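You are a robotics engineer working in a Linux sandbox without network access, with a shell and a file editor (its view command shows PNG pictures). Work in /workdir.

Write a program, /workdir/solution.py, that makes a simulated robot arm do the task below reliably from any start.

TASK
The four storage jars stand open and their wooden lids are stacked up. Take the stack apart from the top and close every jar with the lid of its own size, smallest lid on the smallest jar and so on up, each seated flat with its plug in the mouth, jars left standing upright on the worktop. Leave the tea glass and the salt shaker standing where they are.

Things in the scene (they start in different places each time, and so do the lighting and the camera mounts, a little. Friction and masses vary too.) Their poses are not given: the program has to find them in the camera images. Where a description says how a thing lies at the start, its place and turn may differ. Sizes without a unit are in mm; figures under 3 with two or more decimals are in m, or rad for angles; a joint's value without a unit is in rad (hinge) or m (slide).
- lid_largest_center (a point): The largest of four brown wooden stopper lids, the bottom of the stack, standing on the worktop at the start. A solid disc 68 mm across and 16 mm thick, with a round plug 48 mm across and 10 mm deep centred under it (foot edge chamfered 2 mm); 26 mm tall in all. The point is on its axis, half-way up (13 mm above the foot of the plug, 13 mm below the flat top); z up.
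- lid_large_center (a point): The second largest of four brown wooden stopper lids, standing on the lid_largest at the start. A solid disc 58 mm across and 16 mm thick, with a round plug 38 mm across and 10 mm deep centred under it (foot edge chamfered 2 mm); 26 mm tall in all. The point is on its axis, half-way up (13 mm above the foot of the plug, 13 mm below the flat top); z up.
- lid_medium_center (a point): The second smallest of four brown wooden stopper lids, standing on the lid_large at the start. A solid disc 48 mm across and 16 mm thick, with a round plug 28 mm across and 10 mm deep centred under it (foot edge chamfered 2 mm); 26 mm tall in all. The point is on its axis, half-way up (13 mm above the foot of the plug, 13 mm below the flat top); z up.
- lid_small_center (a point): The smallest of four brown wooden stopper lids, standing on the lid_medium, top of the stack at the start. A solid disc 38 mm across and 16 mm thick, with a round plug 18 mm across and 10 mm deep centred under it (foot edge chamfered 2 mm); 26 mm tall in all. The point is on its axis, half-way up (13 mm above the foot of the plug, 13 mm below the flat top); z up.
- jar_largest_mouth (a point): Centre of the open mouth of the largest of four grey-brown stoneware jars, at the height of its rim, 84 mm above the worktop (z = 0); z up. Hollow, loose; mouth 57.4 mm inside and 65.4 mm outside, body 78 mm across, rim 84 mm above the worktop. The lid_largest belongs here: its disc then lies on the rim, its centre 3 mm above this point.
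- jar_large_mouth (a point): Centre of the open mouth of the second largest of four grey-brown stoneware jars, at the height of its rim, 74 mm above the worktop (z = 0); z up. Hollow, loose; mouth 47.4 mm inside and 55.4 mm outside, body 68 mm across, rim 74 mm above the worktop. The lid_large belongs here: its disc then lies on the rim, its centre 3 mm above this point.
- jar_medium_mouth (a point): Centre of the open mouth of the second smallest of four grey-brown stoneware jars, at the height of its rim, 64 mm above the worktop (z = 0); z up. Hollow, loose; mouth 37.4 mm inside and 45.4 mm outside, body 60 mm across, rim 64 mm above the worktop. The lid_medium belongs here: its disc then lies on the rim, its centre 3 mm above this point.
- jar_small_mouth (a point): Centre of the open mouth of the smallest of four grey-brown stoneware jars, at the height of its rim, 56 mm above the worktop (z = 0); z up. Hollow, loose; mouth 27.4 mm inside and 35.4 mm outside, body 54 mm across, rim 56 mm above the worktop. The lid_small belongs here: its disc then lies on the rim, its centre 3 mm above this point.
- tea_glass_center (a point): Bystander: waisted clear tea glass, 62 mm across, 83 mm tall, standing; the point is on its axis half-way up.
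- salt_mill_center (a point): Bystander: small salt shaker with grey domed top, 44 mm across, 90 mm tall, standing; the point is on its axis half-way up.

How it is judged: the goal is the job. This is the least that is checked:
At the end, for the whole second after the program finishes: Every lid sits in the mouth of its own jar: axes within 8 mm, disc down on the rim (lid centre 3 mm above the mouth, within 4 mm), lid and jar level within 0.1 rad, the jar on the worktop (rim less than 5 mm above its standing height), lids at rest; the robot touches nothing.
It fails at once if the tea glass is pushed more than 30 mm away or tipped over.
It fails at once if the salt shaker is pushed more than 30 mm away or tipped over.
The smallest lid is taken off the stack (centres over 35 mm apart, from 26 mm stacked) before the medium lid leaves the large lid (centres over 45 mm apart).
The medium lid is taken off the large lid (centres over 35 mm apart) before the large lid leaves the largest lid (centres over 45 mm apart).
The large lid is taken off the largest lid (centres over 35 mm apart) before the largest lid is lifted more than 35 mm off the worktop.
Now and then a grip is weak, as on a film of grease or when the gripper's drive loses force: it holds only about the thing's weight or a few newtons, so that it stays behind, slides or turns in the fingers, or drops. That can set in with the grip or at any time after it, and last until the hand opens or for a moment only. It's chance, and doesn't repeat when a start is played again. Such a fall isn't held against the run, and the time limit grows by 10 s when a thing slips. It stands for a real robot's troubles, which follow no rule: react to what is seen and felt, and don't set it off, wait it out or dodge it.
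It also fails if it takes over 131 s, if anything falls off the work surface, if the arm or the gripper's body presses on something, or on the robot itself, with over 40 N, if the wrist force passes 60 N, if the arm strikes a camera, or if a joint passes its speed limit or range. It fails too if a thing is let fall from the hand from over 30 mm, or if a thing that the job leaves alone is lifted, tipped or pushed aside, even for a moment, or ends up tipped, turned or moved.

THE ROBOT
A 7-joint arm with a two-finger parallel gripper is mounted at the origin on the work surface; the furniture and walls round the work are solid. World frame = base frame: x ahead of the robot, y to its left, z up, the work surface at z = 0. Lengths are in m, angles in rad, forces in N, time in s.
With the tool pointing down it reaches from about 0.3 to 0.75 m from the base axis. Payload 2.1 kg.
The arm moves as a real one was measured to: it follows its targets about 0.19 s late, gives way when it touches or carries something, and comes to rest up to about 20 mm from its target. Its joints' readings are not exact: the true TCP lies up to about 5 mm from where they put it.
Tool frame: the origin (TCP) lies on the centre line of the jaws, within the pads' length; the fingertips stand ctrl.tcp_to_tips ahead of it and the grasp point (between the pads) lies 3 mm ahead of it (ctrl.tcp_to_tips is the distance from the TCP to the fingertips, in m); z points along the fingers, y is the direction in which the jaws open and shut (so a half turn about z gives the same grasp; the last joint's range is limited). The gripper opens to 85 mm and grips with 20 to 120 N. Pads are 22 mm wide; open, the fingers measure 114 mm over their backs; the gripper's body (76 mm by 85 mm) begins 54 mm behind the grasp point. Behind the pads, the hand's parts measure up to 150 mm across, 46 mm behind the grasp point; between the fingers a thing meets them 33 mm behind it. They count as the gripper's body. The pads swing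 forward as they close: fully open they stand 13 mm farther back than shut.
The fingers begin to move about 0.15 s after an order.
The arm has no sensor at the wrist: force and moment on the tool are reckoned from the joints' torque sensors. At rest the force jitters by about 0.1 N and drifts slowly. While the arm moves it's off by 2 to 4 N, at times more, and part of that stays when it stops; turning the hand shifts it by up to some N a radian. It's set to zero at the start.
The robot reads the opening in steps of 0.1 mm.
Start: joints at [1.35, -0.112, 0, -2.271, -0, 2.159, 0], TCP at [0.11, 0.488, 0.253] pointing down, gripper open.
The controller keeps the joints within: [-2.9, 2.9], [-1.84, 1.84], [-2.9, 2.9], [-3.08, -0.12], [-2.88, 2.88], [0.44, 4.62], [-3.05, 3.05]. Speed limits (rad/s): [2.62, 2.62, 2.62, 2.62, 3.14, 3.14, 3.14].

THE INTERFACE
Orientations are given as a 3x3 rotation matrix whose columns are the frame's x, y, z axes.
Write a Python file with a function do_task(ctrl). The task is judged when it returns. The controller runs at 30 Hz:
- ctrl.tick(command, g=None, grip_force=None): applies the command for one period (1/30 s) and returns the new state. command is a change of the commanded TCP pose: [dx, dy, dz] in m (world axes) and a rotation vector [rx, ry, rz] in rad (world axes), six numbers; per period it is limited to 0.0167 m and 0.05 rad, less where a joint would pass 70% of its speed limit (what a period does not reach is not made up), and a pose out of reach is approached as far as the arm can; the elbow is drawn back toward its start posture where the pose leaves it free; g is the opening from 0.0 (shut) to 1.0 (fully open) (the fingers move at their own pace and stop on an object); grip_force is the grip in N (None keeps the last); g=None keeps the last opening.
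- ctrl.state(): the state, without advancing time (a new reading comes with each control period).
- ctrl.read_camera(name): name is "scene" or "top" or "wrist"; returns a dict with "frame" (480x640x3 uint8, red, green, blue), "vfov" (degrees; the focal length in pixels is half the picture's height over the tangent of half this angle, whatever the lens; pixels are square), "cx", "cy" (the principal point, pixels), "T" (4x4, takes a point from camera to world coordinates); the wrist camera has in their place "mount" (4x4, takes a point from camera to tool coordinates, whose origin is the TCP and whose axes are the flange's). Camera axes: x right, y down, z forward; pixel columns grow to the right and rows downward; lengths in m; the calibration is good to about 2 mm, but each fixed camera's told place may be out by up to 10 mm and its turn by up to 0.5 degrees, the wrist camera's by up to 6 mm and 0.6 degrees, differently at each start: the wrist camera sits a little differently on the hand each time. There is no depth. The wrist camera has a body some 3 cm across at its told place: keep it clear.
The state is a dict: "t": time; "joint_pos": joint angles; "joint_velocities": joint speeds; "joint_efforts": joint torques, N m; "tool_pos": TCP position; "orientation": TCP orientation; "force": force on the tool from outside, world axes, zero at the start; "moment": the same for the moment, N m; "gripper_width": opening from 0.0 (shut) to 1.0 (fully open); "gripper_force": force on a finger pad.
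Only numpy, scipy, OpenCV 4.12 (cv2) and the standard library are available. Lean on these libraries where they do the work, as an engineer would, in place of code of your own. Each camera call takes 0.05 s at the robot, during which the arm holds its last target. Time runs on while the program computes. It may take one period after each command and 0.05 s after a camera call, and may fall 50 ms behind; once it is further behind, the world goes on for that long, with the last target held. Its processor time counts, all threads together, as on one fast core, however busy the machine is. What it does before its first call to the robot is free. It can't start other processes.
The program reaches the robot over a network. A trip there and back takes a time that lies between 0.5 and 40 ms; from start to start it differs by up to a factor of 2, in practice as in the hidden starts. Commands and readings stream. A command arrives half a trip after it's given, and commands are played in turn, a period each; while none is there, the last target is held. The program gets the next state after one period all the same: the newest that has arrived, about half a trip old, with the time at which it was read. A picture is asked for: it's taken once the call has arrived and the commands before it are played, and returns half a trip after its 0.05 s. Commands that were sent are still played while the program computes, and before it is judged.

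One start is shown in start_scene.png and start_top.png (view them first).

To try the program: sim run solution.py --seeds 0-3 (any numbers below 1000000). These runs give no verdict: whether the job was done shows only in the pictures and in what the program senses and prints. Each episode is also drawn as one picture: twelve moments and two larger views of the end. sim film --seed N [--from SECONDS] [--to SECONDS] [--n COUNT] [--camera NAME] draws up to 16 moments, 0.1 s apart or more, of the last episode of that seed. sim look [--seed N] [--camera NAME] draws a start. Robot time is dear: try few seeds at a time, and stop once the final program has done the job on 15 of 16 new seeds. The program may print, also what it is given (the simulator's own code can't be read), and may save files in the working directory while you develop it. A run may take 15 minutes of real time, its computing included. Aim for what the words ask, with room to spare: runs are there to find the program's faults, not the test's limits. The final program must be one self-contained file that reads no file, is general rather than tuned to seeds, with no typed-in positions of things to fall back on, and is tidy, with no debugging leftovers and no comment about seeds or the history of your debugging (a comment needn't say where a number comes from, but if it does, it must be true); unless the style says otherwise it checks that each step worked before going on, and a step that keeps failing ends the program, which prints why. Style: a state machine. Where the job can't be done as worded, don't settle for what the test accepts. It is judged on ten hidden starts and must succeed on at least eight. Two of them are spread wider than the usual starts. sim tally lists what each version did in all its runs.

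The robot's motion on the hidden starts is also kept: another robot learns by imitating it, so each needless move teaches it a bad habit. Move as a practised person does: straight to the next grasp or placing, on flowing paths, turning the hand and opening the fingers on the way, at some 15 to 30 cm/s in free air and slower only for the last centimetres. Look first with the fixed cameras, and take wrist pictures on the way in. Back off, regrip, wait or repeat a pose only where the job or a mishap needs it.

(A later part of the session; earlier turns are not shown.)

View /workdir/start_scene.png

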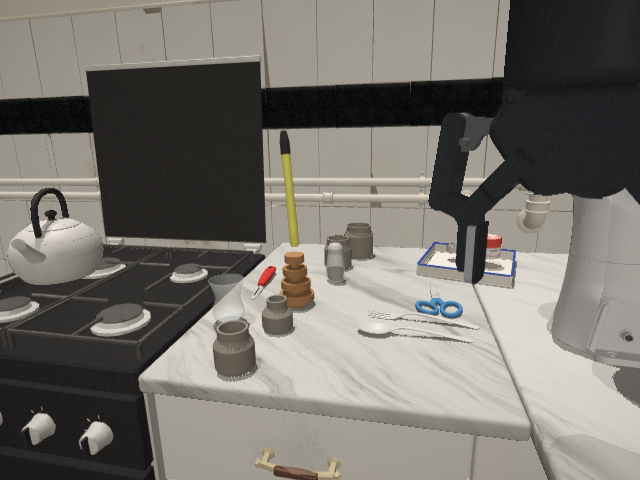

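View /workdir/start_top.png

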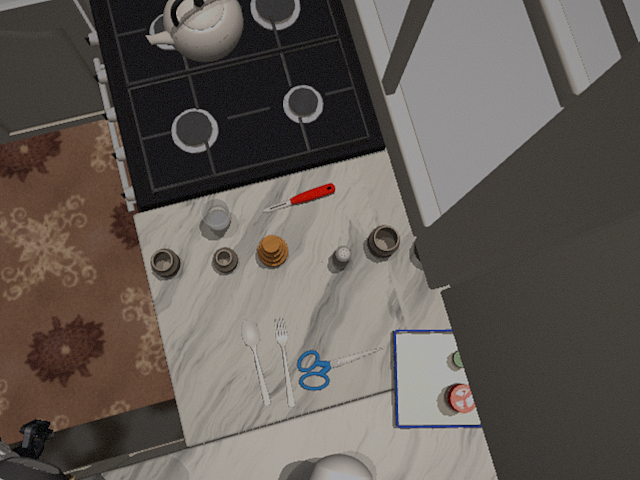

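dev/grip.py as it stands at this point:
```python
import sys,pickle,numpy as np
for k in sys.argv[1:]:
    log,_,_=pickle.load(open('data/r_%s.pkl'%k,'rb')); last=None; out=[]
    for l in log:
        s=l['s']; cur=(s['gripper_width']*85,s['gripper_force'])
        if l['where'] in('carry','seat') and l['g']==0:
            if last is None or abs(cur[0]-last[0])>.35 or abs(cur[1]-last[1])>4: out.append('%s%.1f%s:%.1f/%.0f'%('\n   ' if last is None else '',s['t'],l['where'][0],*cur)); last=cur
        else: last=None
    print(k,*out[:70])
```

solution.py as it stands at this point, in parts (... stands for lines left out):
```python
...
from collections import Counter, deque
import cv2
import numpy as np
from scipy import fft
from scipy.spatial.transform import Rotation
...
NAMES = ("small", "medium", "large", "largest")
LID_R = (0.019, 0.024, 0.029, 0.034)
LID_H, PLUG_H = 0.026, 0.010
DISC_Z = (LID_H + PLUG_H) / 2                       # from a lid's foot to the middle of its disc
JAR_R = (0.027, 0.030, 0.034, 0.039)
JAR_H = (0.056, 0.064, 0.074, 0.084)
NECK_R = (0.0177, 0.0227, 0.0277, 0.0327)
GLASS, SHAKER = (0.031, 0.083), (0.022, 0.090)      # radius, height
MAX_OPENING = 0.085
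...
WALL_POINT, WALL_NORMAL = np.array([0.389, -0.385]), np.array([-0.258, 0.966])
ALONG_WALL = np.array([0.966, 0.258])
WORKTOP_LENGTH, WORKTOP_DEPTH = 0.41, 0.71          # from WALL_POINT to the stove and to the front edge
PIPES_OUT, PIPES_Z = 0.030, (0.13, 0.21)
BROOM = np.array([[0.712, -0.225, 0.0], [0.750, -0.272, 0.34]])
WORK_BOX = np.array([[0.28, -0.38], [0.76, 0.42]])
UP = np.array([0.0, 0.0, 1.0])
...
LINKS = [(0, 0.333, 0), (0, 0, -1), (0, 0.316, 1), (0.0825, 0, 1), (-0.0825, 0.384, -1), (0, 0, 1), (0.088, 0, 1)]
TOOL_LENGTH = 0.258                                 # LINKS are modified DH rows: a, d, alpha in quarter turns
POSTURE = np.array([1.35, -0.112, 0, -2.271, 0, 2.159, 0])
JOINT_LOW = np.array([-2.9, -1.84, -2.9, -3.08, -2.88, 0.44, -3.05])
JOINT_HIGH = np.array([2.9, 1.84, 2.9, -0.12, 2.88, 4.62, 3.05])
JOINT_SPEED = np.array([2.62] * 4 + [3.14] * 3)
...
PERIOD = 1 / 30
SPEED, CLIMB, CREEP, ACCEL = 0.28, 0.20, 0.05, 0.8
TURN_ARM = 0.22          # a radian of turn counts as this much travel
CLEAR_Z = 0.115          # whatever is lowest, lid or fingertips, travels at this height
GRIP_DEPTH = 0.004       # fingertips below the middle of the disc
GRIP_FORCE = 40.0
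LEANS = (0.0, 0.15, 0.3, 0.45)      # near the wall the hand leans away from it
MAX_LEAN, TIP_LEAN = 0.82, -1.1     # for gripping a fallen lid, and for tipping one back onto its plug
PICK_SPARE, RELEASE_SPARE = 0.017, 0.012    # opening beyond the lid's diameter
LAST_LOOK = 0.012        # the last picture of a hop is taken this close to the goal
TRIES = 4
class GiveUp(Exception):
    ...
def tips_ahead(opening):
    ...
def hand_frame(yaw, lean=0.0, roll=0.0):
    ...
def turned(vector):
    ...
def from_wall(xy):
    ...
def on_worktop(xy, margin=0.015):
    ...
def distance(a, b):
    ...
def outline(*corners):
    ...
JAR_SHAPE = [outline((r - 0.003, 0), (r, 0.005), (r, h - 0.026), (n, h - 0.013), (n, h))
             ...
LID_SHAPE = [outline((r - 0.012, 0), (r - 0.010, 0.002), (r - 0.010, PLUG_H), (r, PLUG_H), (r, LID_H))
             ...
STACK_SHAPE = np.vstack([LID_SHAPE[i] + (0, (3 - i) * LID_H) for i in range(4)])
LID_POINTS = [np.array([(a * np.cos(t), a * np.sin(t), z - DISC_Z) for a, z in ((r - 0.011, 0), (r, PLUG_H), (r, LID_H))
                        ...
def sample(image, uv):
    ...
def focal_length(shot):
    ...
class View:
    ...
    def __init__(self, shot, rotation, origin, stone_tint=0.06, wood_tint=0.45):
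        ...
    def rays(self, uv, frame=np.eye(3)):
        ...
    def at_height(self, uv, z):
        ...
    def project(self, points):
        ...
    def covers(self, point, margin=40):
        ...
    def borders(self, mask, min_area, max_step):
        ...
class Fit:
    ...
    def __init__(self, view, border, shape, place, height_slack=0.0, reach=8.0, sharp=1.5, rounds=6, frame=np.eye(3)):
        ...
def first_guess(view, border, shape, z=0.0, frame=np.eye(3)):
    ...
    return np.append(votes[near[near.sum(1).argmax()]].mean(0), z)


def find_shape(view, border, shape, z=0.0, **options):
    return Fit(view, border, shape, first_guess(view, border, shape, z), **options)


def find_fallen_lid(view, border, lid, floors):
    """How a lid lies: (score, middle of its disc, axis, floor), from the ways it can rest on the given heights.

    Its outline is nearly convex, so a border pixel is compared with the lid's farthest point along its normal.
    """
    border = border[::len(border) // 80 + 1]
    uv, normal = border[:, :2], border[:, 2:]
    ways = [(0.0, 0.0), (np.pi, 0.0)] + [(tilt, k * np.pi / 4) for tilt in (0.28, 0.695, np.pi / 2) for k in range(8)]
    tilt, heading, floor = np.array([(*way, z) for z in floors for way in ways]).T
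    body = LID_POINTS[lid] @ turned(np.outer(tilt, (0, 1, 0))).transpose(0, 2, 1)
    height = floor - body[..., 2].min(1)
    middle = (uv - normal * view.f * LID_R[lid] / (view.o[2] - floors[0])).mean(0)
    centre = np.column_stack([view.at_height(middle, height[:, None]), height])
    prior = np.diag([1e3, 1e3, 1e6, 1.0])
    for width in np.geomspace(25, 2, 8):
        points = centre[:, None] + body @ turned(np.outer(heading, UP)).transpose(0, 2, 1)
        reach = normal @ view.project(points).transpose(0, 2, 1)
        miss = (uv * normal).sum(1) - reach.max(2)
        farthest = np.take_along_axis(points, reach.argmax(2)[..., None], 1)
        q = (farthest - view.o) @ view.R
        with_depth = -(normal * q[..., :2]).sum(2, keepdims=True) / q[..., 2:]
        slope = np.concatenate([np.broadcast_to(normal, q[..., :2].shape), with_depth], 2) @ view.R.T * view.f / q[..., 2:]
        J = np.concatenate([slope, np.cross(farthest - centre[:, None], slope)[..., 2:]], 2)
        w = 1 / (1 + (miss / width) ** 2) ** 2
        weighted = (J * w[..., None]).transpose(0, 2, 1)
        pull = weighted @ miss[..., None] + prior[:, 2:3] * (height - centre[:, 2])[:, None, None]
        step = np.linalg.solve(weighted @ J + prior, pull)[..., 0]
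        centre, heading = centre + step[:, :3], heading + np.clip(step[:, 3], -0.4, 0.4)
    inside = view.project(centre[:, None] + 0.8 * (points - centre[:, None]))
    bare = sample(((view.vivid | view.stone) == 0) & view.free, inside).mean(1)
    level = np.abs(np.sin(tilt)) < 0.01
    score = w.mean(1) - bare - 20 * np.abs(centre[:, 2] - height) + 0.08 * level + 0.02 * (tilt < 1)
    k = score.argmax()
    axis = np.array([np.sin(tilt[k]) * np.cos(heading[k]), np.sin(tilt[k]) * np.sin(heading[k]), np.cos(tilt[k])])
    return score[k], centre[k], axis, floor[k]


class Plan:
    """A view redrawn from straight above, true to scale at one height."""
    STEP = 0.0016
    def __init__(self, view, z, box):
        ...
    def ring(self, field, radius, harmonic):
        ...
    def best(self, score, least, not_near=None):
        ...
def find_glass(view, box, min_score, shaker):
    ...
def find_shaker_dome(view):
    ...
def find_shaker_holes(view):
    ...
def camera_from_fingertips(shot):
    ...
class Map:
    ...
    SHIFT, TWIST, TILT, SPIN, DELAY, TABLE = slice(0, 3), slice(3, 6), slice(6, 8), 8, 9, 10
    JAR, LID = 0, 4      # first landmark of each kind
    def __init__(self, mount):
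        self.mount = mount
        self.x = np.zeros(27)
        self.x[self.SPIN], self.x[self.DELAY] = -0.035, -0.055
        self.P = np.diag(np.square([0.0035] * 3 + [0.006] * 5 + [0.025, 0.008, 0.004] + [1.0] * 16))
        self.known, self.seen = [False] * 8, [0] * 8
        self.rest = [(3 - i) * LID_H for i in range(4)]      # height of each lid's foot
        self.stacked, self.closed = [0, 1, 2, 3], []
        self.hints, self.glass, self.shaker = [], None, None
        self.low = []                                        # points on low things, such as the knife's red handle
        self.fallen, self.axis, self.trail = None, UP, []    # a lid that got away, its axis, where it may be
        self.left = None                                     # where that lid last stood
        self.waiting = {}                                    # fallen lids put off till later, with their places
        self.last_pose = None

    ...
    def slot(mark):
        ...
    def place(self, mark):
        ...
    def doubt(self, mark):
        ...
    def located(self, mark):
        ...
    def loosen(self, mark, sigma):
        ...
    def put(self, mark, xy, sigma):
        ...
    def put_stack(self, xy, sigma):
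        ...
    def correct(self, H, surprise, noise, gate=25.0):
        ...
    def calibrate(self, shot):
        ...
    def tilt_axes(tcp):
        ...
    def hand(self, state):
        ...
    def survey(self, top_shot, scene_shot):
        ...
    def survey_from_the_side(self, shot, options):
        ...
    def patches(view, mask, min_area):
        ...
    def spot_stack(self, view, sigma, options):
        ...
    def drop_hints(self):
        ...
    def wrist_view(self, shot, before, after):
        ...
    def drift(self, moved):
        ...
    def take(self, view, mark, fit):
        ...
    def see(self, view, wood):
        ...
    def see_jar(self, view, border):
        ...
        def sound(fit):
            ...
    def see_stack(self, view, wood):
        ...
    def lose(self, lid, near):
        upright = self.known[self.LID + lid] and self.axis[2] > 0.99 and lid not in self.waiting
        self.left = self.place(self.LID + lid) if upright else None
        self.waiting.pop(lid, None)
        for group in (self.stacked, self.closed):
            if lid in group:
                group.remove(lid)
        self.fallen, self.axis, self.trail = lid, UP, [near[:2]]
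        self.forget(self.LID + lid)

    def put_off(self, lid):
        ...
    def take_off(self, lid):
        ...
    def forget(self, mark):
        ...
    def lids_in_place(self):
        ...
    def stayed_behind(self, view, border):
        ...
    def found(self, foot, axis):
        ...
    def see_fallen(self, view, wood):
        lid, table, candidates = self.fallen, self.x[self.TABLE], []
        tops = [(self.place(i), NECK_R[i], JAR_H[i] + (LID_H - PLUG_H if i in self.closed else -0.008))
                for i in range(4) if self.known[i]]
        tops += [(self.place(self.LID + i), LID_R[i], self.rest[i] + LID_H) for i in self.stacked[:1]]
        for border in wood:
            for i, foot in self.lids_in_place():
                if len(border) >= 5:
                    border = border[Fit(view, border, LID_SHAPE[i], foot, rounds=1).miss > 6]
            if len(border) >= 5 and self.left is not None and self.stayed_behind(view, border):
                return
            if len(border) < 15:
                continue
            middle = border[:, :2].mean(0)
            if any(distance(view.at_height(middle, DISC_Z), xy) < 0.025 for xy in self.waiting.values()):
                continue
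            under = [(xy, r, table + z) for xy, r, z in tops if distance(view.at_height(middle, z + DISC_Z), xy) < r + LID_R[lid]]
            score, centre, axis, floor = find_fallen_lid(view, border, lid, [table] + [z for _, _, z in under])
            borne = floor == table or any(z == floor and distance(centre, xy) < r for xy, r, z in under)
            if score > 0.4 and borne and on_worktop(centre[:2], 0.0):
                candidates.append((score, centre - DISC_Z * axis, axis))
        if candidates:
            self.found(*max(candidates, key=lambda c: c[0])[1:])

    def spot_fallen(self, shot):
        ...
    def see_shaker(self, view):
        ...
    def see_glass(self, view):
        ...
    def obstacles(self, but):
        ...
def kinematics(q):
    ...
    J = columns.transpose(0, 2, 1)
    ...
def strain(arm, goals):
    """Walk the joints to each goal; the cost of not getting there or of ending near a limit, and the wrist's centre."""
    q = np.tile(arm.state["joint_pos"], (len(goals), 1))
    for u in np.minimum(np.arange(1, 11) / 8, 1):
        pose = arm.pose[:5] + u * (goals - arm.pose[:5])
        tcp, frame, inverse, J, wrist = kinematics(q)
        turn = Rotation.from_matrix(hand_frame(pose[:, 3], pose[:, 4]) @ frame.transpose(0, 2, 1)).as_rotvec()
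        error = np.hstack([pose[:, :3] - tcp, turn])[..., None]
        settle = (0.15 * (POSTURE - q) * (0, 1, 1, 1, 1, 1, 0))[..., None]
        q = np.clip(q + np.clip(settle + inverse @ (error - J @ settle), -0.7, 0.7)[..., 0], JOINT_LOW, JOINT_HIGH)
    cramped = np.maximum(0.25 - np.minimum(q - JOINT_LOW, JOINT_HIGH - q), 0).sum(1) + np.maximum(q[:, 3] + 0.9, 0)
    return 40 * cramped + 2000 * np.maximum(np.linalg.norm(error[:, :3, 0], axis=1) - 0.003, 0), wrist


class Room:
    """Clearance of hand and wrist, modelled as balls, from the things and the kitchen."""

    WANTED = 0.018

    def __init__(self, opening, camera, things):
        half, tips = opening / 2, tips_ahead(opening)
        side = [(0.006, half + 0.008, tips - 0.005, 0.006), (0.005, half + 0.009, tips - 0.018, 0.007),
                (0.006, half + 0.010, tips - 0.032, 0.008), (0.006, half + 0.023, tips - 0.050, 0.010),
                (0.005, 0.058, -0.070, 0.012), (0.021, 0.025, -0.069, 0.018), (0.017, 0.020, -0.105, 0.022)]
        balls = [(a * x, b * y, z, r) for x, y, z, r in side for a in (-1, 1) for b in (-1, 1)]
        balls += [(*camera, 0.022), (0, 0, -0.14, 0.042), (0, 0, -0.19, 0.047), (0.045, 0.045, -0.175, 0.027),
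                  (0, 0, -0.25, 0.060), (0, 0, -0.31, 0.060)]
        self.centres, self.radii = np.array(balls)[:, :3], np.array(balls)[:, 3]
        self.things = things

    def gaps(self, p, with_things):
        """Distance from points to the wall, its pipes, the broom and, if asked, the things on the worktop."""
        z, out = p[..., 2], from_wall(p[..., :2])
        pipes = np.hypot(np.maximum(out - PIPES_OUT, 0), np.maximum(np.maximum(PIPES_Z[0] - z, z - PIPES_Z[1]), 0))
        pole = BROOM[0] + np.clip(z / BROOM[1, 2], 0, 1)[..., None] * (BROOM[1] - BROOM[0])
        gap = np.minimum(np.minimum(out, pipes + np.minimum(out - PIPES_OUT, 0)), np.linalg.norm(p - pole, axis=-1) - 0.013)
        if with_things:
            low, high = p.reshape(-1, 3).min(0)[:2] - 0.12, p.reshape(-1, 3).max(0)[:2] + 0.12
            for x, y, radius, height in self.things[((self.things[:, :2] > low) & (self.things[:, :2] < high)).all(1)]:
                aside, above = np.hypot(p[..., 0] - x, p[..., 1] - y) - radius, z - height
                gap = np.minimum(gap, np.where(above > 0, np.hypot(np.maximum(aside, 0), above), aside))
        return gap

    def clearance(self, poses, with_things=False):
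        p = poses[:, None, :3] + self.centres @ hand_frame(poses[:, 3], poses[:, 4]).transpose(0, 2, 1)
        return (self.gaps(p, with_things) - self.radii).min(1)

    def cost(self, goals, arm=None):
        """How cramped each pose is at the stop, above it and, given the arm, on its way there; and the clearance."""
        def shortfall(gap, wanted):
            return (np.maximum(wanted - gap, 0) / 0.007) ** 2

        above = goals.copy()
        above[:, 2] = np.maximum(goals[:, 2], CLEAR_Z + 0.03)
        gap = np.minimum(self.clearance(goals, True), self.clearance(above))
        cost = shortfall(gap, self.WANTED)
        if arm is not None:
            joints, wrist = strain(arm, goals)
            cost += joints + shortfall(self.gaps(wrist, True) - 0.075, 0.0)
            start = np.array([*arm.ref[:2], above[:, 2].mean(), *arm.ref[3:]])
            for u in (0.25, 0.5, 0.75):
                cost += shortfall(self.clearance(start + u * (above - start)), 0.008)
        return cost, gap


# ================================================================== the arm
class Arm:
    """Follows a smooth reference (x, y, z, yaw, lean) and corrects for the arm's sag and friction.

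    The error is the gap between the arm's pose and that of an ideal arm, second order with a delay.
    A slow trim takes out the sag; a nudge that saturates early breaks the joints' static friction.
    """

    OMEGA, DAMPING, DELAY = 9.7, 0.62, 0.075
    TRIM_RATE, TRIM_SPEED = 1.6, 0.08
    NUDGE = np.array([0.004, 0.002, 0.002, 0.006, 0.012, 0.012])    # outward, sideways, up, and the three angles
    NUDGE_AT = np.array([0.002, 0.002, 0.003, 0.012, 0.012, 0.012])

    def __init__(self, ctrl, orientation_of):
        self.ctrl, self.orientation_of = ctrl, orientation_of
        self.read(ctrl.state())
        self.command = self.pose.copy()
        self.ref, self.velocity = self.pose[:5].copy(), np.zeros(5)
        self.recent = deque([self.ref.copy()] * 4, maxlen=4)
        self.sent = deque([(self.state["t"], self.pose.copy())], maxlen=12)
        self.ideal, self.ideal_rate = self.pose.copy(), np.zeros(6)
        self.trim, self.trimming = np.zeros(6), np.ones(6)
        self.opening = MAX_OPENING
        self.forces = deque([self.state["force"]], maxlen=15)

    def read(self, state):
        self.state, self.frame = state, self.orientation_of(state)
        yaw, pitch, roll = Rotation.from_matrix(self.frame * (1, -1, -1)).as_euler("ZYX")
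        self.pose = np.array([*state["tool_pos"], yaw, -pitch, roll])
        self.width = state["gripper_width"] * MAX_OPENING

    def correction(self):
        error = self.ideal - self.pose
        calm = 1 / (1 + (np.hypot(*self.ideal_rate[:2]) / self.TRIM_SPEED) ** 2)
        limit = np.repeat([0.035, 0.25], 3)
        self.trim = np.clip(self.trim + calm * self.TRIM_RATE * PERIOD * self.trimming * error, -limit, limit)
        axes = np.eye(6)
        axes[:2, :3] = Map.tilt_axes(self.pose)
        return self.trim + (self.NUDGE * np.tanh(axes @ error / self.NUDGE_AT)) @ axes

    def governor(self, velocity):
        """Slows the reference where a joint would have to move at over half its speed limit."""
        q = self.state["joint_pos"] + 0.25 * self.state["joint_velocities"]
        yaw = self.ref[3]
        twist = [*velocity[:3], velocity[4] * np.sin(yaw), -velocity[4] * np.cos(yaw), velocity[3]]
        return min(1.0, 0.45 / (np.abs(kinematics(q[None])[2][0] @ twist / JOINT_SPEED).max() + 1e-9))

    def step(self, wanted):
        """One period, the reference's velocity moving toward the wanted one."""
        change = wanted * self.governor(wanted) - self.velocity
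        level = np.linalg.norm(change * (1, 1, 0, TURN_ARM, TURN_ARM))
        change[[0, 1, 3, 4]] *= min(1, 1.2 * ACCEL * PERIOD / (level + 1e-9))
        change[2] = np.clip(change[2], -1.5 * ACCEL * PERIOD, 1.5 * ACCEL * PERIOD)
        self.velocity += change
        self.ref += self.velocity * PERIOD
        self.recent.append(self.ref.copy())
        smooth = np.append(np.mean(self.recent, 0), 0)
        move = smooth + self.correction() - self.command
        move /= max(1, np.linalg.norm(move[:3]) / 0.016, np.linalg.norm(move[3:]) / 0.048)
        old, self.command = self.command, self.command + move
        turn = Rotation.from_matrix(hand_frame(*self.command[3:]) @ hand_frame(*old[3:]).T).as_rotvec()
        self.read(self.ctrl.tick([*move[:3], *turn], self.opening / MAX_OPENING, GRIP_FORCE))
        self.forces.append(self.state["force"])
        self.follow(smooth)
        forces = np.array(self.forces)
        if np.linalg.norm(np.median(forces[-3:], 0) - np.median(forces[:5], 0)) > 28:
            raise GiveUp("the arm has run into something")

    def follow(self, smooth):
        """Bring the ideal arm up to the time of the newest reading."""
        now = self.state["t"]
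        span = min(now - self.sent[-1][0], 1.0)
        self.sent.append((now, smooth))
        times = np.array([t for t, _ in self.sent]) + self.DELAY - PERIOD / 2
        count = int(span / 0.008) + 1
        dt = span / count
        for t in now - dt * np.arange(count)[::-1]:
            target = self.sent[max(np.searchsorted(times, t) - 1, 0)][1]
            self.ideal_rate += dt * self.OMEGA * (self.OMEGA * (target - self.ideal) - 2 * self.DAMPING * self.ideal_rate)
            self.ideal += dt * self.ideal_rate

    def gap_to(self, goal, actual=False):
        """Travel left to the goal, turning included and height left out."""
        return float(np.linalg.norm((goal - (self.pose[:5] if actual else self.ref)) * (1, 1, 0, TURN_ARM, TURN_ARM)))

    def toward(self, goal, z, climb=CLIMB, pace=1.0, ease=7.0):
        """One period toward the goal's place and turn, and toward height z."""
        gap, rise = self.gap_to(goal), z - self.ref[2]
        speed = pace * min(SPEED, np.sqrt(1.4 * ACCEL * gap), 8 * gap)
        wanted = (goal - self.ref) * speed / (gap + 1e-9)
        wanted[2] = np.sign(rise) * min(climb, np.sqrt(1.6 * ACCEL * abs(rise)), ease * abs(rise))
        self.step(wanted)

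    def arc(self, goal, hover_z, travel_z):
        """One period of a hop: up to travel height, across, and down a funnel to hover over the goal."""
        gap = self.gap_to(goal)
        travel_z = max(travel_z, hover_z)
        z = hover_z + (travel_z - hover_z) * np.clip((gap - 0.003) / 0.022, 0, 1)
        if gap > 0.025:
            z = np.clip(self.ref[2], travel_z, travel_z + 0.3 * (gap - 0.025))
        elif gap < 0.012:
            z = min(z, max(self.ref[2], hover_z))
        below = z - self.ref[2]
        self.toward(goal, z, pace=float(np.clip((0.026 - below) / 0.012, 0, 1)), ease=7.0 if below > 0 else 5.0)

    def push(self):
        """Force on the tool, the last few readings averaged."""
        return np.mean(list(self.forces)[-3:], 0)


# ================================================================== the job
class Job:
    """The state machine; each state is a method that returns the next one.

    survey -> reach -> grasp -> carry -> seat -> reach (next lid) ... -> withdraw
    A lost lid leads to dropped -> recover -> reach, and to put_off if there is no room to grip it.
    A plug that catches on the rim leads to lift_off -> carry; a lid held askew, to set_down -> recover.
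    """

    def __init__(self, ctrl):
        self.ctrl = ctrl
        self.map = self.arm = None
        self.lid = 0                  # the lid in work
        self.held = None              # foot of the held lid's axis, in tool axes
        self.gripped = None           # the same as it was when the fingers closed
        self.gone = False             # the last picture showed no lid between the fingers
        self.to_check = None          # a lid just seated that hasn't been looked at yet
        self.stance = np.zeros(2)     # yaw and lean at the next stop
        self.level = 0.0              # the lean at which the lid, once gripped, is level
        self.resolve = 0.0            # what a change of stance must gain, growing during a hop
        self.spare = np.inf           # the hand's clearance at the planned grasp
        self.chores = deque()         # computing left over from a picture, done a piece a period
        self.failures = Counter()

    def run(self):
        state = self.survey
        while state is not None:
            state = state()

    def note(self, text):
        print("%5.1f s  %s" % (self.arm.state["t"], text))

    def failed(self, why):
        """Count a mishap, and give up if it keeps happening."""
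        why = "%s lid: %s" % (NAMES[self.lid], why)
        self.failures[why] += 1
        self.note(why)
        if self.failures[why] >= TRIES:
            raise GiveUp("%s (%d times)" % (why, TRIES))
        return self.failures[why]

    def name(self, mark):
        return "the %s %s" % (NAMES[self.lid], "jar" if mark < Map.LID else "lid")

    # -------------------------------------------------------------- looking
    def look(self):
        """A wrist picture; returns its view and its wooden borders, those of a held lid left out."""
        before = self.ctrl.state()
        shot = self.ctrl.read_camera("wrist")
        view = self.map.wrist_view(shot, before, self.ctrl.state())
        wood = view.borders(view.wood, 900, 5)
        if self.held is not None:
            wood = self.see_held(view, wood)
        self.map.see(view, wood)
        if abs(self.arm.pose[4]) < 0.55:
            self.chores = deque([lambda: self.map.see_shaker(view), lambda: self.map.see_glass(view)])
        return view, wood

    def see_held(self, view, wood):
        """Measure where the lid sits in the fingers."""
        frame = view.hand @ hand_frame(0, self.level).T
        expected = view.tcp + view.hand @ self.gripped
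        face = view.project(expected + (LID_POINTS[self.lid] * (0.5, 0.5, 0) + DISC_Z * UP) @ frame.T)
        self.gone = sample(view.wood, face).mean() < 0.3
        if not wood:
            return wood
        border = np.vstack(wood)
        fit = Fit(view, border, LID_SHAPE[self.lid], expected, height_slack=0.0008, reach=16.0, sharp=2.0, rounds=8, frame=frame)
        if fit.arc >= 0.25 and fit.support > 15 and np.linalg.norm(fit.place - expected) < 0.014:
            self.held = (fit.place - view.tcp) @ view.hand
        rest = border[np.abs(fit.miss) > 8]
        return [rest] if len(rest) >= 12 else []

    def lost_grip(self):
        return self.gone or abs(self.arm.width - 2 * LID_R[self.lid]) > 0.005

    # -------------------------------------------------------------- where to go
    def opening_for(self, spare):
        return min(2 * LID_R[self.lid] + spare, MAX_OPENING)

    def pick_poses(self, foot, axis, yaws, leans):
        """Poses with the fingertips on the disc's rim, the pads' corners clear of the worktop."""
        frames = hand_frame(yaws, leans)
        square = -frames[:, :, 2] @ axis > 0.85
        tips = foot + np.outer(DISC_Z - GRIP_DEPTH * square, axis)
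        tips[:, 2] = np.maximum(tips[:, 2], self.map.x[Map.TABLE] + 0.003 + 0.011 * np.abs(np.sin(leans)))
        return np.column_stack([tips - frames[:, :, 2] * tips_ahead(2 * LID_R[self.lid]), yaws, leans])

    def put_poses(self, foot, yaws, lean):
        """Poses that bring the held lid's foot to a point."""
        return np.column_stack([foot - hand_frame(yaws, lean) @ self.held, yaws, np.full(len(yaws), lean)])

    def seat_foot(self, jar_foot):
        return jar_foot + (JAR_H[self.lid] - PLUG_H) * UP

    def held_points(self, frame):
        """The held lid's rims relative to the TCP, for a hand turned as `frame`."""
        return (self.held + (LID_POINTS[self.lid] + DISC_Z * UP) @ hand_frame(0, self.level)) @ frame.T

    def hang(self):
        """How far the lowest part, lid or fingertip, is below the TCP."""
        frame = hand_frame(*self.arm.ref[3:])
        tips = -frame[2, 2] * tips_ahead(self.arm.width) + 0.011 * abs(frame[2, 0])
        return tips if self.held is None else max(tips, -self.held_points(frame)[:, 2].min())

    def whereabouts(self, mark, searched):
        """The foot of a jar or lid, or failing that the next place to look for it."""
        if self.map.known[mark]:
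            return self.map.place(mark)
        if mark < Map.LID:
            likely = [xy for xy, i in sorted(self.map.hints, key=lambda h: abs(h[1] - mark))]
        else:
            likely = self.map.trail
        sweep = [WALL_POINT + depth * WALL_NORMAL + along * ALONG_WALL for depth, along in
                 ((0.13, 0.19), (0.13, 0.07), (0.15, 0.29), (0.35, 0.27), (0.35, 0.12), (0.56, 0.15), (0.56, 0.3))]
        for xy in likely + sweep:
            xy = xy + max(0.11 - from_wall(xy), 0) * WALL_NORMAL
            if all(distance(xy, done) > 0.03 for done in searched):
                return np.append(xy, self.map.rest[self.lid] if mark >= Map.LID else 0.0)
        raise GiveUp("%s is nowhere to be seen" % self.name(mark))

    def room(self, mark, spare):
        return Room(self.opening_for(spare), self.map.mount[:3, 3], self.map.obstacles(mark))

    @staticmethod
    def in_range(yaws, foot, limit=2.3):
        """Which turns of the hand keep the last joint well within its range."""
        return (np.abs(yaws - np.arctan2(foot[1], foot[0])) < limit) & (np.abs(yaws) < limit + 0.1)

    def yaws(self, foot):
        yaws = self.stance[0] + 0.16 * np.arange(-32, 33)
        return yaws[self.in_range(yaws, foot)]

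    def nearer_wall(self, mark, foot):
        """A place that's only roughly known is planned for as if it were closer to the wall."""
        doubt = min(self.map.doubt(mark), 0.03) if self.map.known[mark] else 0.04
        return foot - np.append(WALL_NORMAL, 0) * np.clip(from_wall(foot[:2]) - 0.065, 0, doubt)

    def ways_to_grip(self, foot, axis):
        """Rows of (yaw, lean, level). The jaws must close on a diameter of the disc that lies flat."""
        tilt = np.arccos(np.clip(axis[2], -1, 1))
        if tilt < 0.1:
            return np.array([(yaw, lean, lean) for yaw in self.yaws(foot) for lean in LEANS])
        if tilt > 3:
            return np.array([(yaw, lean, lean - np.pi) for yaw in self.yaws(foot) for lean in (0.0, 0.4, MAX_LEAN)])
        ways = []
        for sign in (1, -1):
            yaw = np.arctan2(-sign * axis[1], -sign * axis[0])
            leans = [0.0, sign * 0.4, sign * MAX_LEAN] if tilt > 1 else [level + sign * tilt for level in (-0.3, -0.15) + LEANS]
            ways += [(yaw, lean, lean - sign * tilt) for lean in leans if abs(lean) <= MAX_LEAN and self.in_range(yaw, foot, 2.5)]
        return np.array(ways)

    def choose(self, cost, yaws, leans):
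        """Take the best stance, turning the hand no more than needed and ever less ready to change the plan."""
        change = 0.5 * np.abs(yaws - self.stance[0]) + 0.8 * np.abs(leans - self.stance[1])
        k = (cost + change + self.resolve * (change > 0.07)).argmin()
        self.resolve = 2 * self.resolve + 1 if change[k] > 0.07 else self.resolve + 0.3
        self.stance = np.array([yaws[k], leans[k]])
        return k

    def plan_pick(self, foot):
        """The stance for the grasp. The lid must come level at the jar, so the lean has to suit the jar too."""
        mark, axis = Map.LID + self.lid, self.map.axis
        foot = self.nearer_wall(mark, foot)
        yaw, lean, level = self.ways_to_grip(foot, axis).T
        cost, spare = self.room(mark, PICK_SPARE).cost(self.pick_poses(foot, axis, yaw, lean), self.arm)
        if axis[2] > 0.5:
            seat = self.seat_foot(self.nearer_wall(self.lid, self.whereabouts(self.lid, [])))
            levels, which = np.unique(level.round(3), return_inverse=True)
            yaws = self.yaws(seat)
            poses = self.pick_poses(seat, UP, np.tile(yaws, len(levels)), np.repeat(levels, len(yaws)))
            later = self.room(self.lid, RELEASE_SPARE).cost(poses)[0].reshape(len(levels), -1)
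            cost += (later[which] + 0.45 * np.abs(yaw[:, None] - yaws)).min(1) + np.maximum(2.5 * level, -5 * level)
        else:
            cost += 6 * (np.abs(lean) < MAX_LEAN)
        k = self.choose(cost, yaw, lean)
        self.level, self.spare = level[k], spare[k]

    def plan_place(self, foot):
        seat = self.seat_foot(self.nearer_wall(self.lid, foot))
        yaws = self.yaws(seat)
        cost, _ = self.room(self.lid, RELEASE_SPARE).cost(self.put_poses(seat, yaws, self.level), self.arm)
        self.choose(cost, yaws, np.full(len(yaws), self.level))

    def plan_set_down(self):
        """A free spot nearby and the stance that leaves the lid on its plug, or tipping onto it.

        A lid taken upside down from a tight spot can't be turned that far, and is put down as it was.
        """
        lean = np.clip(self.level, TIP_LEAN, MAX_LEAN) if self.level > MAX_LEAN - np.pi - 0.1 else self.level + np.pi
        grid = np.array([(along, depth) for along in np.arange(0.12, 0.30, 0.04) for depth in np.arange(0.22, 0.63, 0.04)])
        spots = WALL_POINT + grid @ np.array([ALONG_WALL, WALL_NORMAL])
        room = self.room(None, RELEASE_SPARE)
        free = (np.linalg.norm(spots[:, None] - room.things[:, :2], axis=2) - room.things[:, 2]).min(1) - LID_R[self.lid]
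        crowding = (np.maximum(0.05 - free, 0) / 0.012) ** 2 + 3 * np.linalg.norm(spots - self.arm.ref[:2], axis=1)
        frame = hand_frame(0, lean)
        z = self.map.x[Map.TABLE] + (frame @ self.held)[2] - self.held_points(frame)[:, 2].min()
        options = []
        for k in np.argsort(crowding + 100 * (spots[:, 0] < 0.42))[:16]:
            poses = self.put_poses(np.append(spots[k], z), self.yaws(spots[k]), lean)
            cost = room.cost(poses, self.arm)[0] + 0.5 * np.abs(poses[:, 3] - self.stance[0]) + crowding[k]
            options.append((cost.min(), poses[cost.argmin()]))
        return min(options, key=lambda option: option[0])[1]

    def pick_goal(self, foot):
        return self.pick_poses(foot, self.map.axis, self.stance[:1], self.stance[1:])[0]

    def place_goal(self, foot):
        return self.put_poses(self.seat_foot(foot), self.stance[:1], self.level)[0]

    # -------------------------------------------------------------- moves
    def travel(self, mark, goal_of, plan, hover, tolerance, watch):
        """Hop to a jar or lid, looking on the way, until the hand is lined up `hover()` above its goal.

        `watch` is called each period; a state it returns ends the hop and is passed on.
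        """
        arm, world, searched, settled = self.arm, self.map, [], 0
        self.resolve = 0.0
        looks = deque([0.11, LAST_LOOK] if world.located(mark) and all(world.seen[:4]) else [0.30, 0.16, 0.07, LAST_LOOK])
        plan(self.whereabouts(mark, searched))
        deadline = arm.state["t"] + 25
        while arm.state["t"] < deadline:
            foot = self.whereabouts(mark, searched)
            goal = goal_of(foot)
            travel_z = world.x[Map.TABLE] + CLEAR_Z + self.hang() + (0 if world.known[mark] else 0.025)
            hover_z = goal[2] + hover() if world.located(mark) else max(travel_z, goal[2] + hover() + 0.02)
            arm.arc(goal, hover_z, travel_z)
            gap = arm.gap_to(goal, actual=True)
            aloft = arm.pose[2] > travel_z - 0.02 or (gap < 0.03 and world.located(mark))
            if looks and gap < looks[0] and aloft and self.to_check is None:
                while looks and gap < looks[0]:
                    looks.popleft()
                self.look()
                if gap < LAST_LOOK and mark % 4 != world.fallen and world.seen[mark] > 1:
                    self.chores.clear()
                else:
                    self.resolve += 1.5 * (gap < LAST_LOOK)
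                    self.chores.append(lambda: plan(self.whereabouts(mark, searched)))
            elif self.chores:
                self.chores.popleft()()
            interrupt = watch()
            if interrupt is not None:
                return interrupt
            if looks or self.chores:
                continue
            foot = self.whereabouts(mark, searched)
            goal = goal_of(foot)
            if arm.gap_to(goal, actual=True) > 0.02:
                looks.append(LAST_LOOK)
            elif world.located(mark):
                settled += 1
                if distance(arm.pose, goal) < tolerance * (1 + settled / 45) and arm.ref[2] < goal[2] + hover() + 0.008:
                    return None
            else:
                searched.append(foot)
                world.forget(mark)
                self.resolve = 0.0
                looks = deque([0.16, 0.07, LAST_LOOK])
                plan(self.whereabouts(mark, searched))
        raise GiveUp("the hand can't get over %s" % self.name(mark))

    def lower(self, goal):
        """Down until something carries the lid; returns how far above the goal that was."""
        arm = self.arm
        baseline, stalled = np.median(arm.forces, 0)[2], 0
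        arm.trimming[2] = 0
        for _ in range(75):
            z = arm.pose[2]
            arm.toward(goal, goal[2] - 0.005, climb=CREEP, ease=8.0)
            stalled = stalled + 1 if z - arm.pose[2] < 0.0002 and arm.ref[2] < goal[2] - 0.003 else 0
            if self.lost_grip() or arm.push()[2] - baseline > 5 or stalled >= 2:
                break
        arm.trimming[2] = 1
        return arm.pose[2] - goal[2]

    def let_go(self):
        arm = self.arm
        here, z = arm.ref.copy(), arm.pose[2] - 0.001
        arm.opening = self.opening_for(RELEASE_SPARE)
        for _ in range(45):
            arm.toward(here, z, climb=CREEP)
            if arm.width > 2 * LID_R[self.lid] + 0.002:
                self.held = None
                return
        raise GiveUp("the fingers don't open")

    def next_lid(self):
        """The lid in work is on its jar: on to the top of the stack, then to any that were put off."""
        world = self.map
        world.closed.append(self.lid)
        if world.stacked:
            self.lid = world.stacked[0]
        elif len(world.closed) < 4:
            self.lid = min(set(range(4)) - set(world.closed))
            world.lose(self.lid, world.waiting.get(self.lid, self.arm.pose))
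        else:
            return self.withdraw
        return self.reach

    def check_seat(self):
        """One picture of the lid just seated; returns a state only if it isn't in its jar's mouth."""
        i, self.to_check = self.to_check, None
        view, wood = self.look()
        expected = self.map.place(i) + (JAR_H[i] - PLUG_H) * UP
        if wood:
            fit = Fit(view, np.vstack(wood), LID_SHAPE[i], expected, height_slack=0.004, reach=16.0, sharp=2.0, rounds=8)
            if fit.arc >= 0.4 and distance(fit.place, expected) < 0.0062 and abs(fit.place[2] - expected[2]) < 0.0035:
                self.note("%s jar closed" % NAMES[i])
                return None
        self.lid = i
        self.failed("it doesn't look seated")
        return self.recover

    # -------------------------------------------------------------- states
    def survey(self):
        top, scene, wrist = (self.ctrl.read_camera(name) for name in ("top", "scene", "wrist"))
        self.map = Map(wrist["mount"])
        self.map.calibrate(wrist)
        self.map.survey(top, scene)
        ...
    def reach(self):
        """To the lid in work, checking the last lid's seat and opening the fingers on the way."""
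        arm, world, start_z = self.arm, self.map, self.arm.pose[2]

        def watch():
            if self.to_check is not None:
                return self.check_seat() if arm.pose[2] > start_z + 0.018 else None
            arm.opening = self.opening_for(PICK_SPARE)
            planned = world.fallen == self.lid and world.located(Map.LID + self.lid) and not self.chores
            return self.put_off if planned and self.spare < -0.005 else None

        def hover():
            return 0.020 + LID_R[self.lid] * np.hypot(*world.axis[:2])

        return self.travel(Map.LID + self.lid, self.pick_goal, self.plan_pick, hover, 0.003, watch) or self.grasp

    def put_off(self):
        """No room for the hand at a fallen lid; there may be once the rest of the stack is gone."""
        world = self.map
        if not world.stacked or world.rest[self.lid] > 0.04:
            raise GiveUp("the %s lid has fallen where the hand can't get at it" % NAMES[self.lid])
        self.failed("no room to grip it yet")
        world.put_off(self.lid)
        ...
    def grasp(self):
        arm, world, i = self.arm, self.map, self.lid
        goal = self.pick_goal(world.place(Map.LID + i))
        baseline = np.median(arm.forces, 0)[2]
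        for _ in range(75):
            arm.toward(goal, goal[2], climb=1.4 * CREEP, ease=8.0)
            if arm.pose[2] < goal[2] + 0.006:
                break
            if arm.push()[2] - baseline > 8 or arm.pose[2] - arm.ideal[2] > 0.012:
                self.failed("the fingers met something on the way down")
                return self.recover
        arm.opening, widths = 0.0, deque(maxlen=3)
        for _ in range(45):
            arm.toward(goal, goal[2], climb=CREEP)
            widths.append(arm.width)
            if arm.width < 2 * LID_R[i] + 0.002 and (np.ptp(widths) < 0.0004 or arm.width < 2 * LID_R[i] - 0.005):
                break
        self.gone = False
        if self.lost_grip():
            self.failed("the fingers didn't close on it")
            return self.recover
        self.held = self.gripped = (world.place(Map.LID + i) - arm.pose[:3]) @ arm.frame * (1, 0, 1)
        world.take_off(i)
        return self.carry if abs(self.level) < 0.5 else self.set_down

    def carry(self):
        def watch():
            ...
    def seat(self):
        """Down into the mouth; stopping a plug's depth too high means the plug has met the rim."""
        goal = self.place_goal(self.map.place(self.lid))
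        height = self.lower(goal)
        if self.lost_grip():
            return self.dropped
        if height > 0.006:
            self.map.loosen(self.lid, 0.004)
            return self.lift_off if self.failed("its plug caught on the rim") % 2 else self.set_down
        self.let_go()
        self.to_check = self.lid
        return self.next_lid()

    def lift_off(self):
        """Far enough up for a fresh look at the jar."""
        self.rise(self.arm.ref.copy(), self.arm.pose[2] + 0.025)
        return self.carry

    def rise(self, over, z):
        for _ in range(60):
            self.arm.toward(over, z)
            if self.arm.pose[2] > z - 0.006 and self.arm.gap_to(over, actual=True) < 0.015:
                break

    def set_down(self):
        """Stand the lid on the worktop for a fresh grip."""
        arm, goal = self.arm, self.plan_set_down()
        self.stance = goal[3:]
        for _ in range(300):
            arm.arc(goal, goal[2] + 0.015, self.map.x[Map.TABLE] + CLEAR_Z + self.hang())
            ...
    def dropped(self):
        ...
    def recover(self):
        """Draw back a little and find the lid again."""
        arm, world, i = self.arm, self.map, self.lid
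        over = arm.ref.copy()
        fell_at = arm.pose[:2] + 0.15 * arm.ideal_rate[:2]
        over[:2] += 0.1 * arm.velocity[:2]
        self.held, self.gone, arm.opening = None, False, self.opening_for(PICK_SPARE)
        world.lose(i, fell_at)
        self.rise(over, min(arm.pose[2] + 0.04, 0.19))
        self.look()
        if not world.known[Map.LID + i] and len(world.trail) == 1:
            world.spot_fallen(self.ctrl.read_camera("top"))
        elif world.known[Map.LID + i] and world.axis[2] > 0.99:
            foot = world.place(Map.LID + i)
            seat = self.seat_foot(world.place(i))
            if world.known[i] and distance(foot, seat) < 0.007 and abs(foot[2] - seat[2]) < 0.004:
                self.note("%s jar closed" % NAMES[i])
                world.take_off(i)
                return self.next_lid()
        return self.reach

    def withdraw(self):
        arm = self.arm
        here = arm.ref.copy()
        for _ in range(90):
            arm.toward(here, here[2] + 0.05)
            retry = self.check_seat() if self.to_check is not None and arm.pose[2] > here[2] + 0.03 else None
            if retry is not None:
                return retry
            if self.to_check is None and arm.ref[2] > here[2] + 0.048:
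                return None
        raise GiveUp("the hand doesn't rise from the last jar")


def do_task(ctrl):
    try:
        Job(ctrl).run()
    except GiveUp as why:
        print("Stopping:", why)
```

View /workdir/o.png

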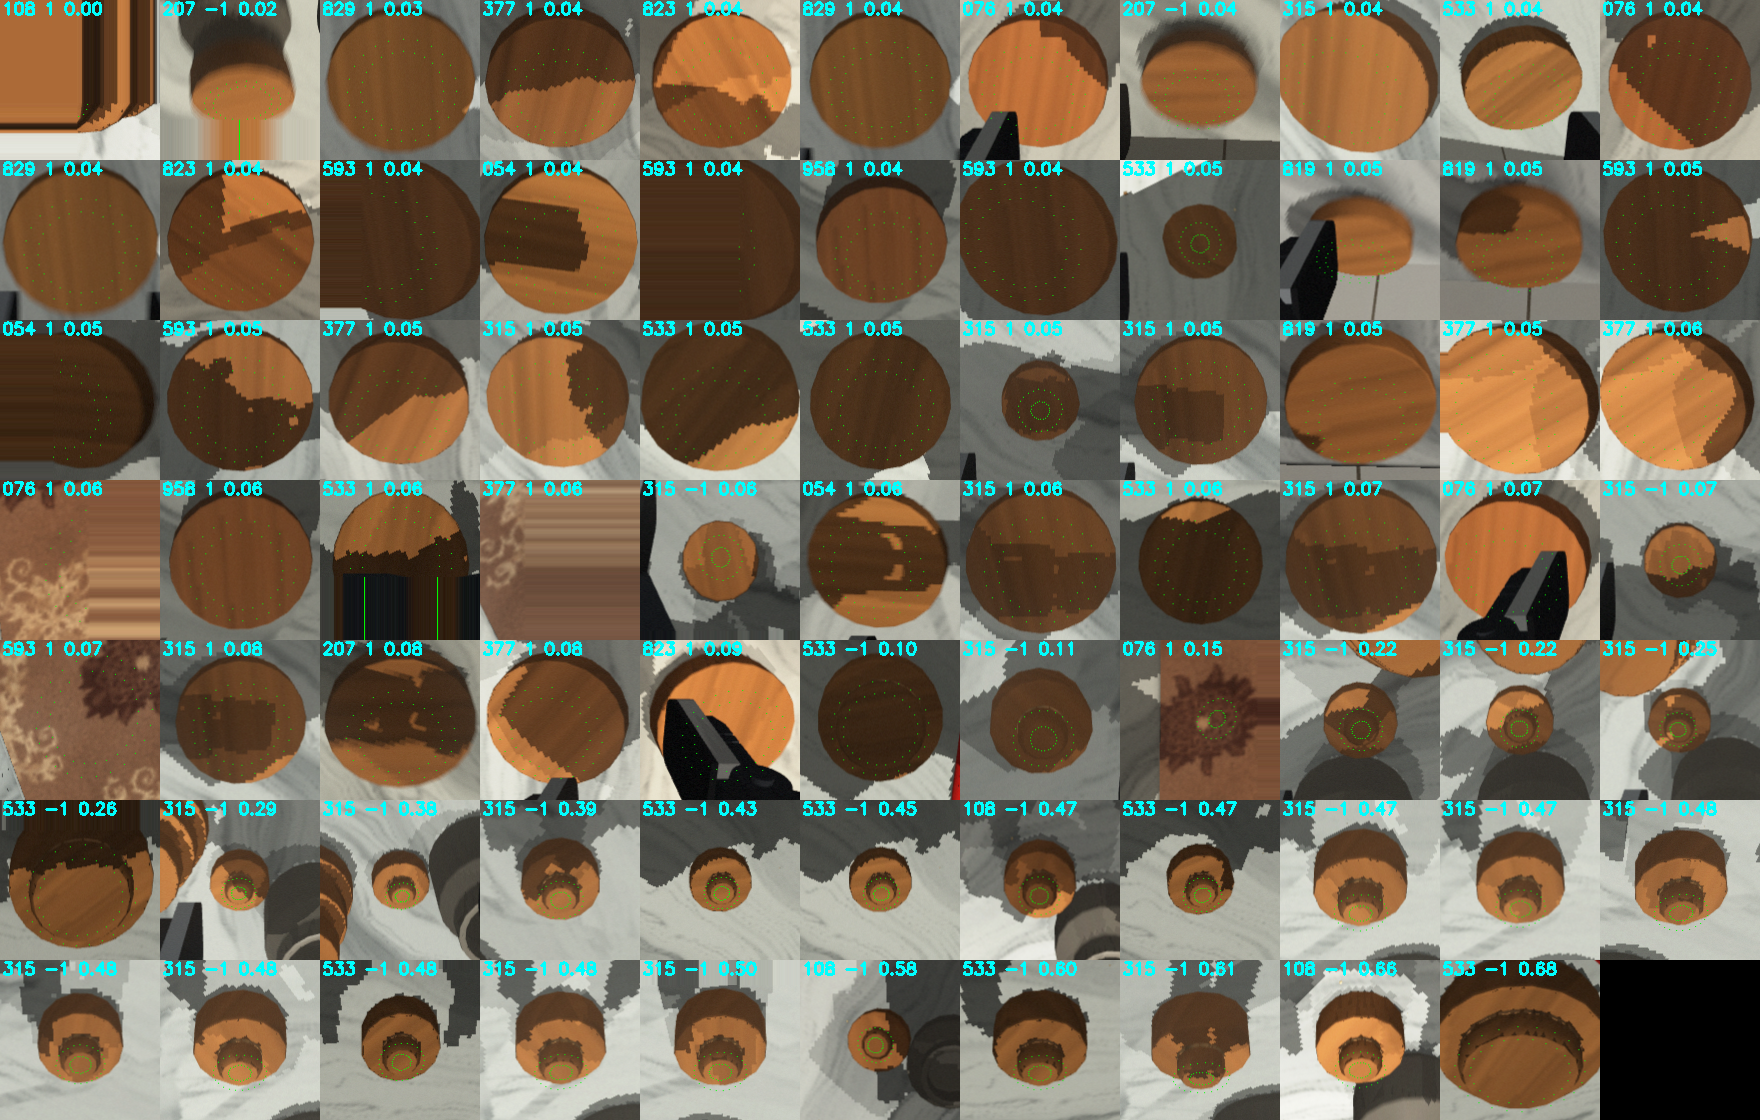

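```bash
cd /workdir && python3 - <<'E'
s=open('solution.py').read()
def rep(a,b):
    global s
    assert s.count(a)==1,(s.count(a),a); s=s.replace(a,b)
rep('''def find_fallen_lid(view, border, lid, floors):
    """How a lid lies: (score, middle of its disc, axis, floor), from the ways it can rest on the given heights.

    Its outline is nearly convex, so a border pixel is compared with the lid's farthest point along its normal.
    """
''','''def plug_shows(view, foot, lid):
    """Evidence for (+) or against (-) an upturned plug with its foot here; from straight above it may not show."""
    angles = np.arange(24) * np.pi / 12
    spokes = np.stack([np.cos(angles), np.sin(angles), 0 * angles], 1)[:, None]
    across = foot + spokes * (LID_R[lid] - np.linspace(0.0085, 0.0145, 7))[:, None]
    contrast = np.median(np.ptp(np.log(sample(view.grey, view.project(across)) + 5), axis=1))
    slant = distance(foot, view.o) / np.linalg.norm(foot - view.o)
    return 0.5 if contrast > 0.15 else -0.5 * np.clip((slant - 0.1) / 0.3, 0, 1)


def find_fallen_lid(view, border, lid, floors, upturned):
    """How a lid lies, from the ways it can rest on the floors, which are rows of (height, how far its plug sinks in).

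    Returns (score, middle of its disc, axis, height of the floor, evidence so far that it is upturned).
    Its outline is nearly convex, so a border pixel is compared with the lid's farthest point along its normal.
    """
''')
rep('''    tilt, heading, floor = np.array([(*way, z) for z in floors for way in ways]).T
''','''    tilt, heading, floor, sink = np.array([(*way, *row) for row in floors for way in ways]).T
''')
rep("height = floor - body[..., 2].min(1)","height = floor - sink * (tilt < 0.5) - body[..., 2].min(1)")
rep("(view.o[2] - floors[0])","(view.o[2] - floor[0])")
rep('''    k = score.argmax()
    axis = np.array([np.sin(tilt''','''    k = score.argmax()
    best = score[k]
    if level[k]:
        k -= k % len(ways)
        upturned += np.clip(score[k + 1] - score[k], -0.2, 0.2) + plug_shows(view, centre[k + 1] + DISC_Z * UP, lid)
        k += upturned > 0
    axis = np.array([np.sin(tilt''')
rep("    return score[k], centre[k], axis, floor[k]","    return best, centre[k], axis, floor[k], upturned")
rep('''        tops = [(self.place(i), NECK_R[i], JAR_H[i] + (LID_H - PLUG_H if i in self.closed else -0.008))
                for i in range(4) if self.known[i]]
        tops += [(self.place(self.LID + i), LID_R[i], self.rest[i] + LID_H) for i in self.stacked[:1]]
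''','''        tops = [(self.place(i), NECK_R[i], table + JAR_H[i], 0.009) for i in range(4) if self.known[i] and i not in self.closed]
        tops += [(foot, LID_R[i], foot[2] + LID_H, 0.0) for i, foot in self.lids_in_place() if i not in self.stacked[1:]]
''')
rep('''            under = [(xy, r, table + z) for xy, r, z in tops if distance(view.at_height(middle, z + DISC_Z), xy) < r + LID_R[lid]]
            score, centre, axis, floor = find_fallen_lid(view, border, lid, [table] + [z for _, _, z in under])
            borne = floor == table or any(z == floor and distance(centre, xy) < r for xy, r, z in under)
''','''            floors = [(table, 0.0)] + [(z, sink) for xy, r, z, sink in tops
                                       if distance(view.at_height(middle, z + DISC_Z), xy) < r + LID_R[lid]]
            score, centre, axis, floor, upturned = find_fallen_lid(view, border, lid, floors, self.upturned)
            borne = floor == table or any(z == floor and distance(centre, xy) < r for xy, r, z, _ in tops)
''')
rep('''                candidates.append((score, centre - DISC_Z * axis, axis))
        if candidates:
            self.found(*max(candidates, key=lambda c: c[0])[1:])
''','''                candidates.append((score, centre - DISC_Z * axis, axis, upturned))
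        if candidates:
            _, foot, axis, self.upturned = max(candidates, key=lambda c: c[0])
            self.found(foot, axis)
''')
rep('''        self.left = None                                     # where that lid last stood
''','''        self.left, self.upturned = None, 0.0                 # where that lid last stood; evidence that it's upside down
''')
rep('''        self.fallen, self.axis, self.trail = lid, UP, [near[:2]]
''','''        self.fallen, self.axis, self.trail, self.upturned = lid, UP, [near[:2]], 0.0
''')
# seat check as a state of its own
i=s.index('    def next_lid(self):'); j=s.index('    # -------------------------------------------------------------- states')
s=s[:i]+'''    def rise(self, over, z):
        for _ in range(60):
            self.arm.toward(over, z)
            if self.arm.pose[2] > z - 0.006 and self.arm.gap_to(over, actual=True) < 0.015:
                return
        raise GiveUp("the hand doesn't rise")

    def next_lid(self):
        """The lid in work is on its jar: on to the top of the stack, then to any that were put off."""
        world = self.map
        self.note("%s jar closed" % NAMES[self.lid])
        world.closed.append(self.lid)
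        if world.stacked:
            self.lid = world.stacked[0]
        elif len(world.closed) < 4:
            self.lid = min(set(range(4)) - set(world.closed))
            world.lose(self.lid, world.waiting.get(self.lid, self.arm.pose))
        else:
            return self.withdraw
        return self.reach

'''+s[j:]
rep('''    def rise(self, over, z):
        for _ in range(60):
            self.arm.toward(over, z)
            if self.arm.pose[2] > z - 0.006 and self.arm.gap_to(over, actual=True) < 0.015:
                break

''','')
rep('''        self.to_check = self.lid
        return self.next_lid()
''','''        return self.check

    def check(self):
        """A picture of the released lid, taken in the moment before the lagging arm follows the order to rise."""
        arm, i, here = self.arm, self.lid, self.arm.ref.copy()
        for _ in range(4):
            arm.toward(here, here[2] + 0.05)
        view, wood = self.look()
        self.chores.clear()
        seat = self.seat_foot(self.map.place(i))
        if wood:
            fit = Fit(view, np.vstack(wood), LID_SHAPE[i], seat, height_slack=0.004, reach=16.0, sharp=2.0, rounds=8)
            if fit.arc >= 0.25 and distance(fit.place, seat) < 0.0065 and abs(fit.place[2] - seat[2]) < 0.0035:
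                return self.next_lid()
        self.failed("it doesn't look seated")
        return self.recover
''')
rep('''        self.to_check = None          # a lid just seated that hasn't been looked at yet
''','')
rep(" and aloft and self.to_check is None:"," and aloft:")
rep('''        """To the lid in work, checking the last lid's seat and opening the fingers on the way."""
        arm, world, start_z = self.arm, self.map, self.arm.pose[2]

        def watch():
            if self.to_check is not None:
                return self.check_seat() if arm.pose[2] > start_z + 0.018 else None
            arm.opening = self.opening_for(PICK_SPARE)
''','''        """To the lid in work, setting the fingers for it once they are clear of the last one."""
        arm, world = self.arm, self.map
        clear_z = arm.pose[2] + 0.018

        def watch():
            if arm.pose[2] > min(clear_z, CLEAR_Z):
                arm.opening = self.opening_for(PICK_SPARE)
''')
rep('''                self.note("%s jar closed" % NAMES[i])
                world.take_off(i)''','''                world.take_off(i)''')
i=s.index('    def withdraw(self):'); j=s.index('def do_task')
s=s[:i]+'''    def withdraw(self):
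        self.rise(self.arm.ref.copy(), self.arm.pose[2] + 0.05)


'''+s[j:]
rep("survey -> reach -> grasp -> carry -> seat -> reach (next lid)","survey -> reach -> grasp -> carry -> seat -> check -> reach (next lid)")
open('solution.py','w').write(s)
E
grep -n "to_check\|check_seat" solution.py
cat > dev/t13.py <<'E'
import sys; sys.path.insert(0,'.')
from solution import *
import pickle,glob
for f in ['29315','29533','29108','26207','26819']:
  log,pics,ev=pickle.load(open('data/r_%s.pkl'%f,'rb')); m=Map(pics[2]['mount']); print('\n',f,end=' ')
  for k,c in enumerate(pics):
    if c['name']!='wrist' or k<3 or c['held'] is not None or c['lid'] not in (0,3): continue
    m.x=c['x'].copy(); v=m.wrist_view(c,c['s0'],c['s1']); lid=c['lid']
    for b in v.borders(v.wood,900,5):
        if len(b)<40: continue
        sc,ce,ax,fl,u=find_fallen_lid(v,b,lid,[(m.x[10],0)],0.)
        if sc>.55 and abs(ax[2])>.99: print('%d/%d:%.2f'%(lid,k,u),end=' ')
E
python3 dev/t13.py
```

```text

 29315 0/7:0.70 0/8:0.70 0/9:0.70 0/10:0.70 0/11:0.70 0/12:-0.30 0/13:0.70 0/14:0.70 0/15:0.70 0/16:0.70 0/17:0.70 0/18:0.70 0/19:0.70 0/20:0.70 0/21:0.70 0/24:0.02 0/25:0.07 0/26:-0.38 3/49:-0.66 3/50:-0.68 3/51:-0.60 3/52:-0.53 3/53:-0.58 3/54:-0.67 
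 29533 0/8:0.70 0/9:0.70 0/10:0.70 0/11:0.70 0/12:0.70 0/15:-0.19 3/38:-0.65 3/39:-0.70 3/40:-0.19 3/41:0.70 3/42:0.70 3/46:-0.10 3/47:-0.40 3/48:-0.54 
 29108 0/8:0.70 0/9:0.70 0/9:-0.52 0/10:0.70 
 26207 3/21:-0.42 3/22:-0.43 3/23:-0.70 
 26819 3/31:-0.63 3/32:-0.69 3/33:-0.70
```

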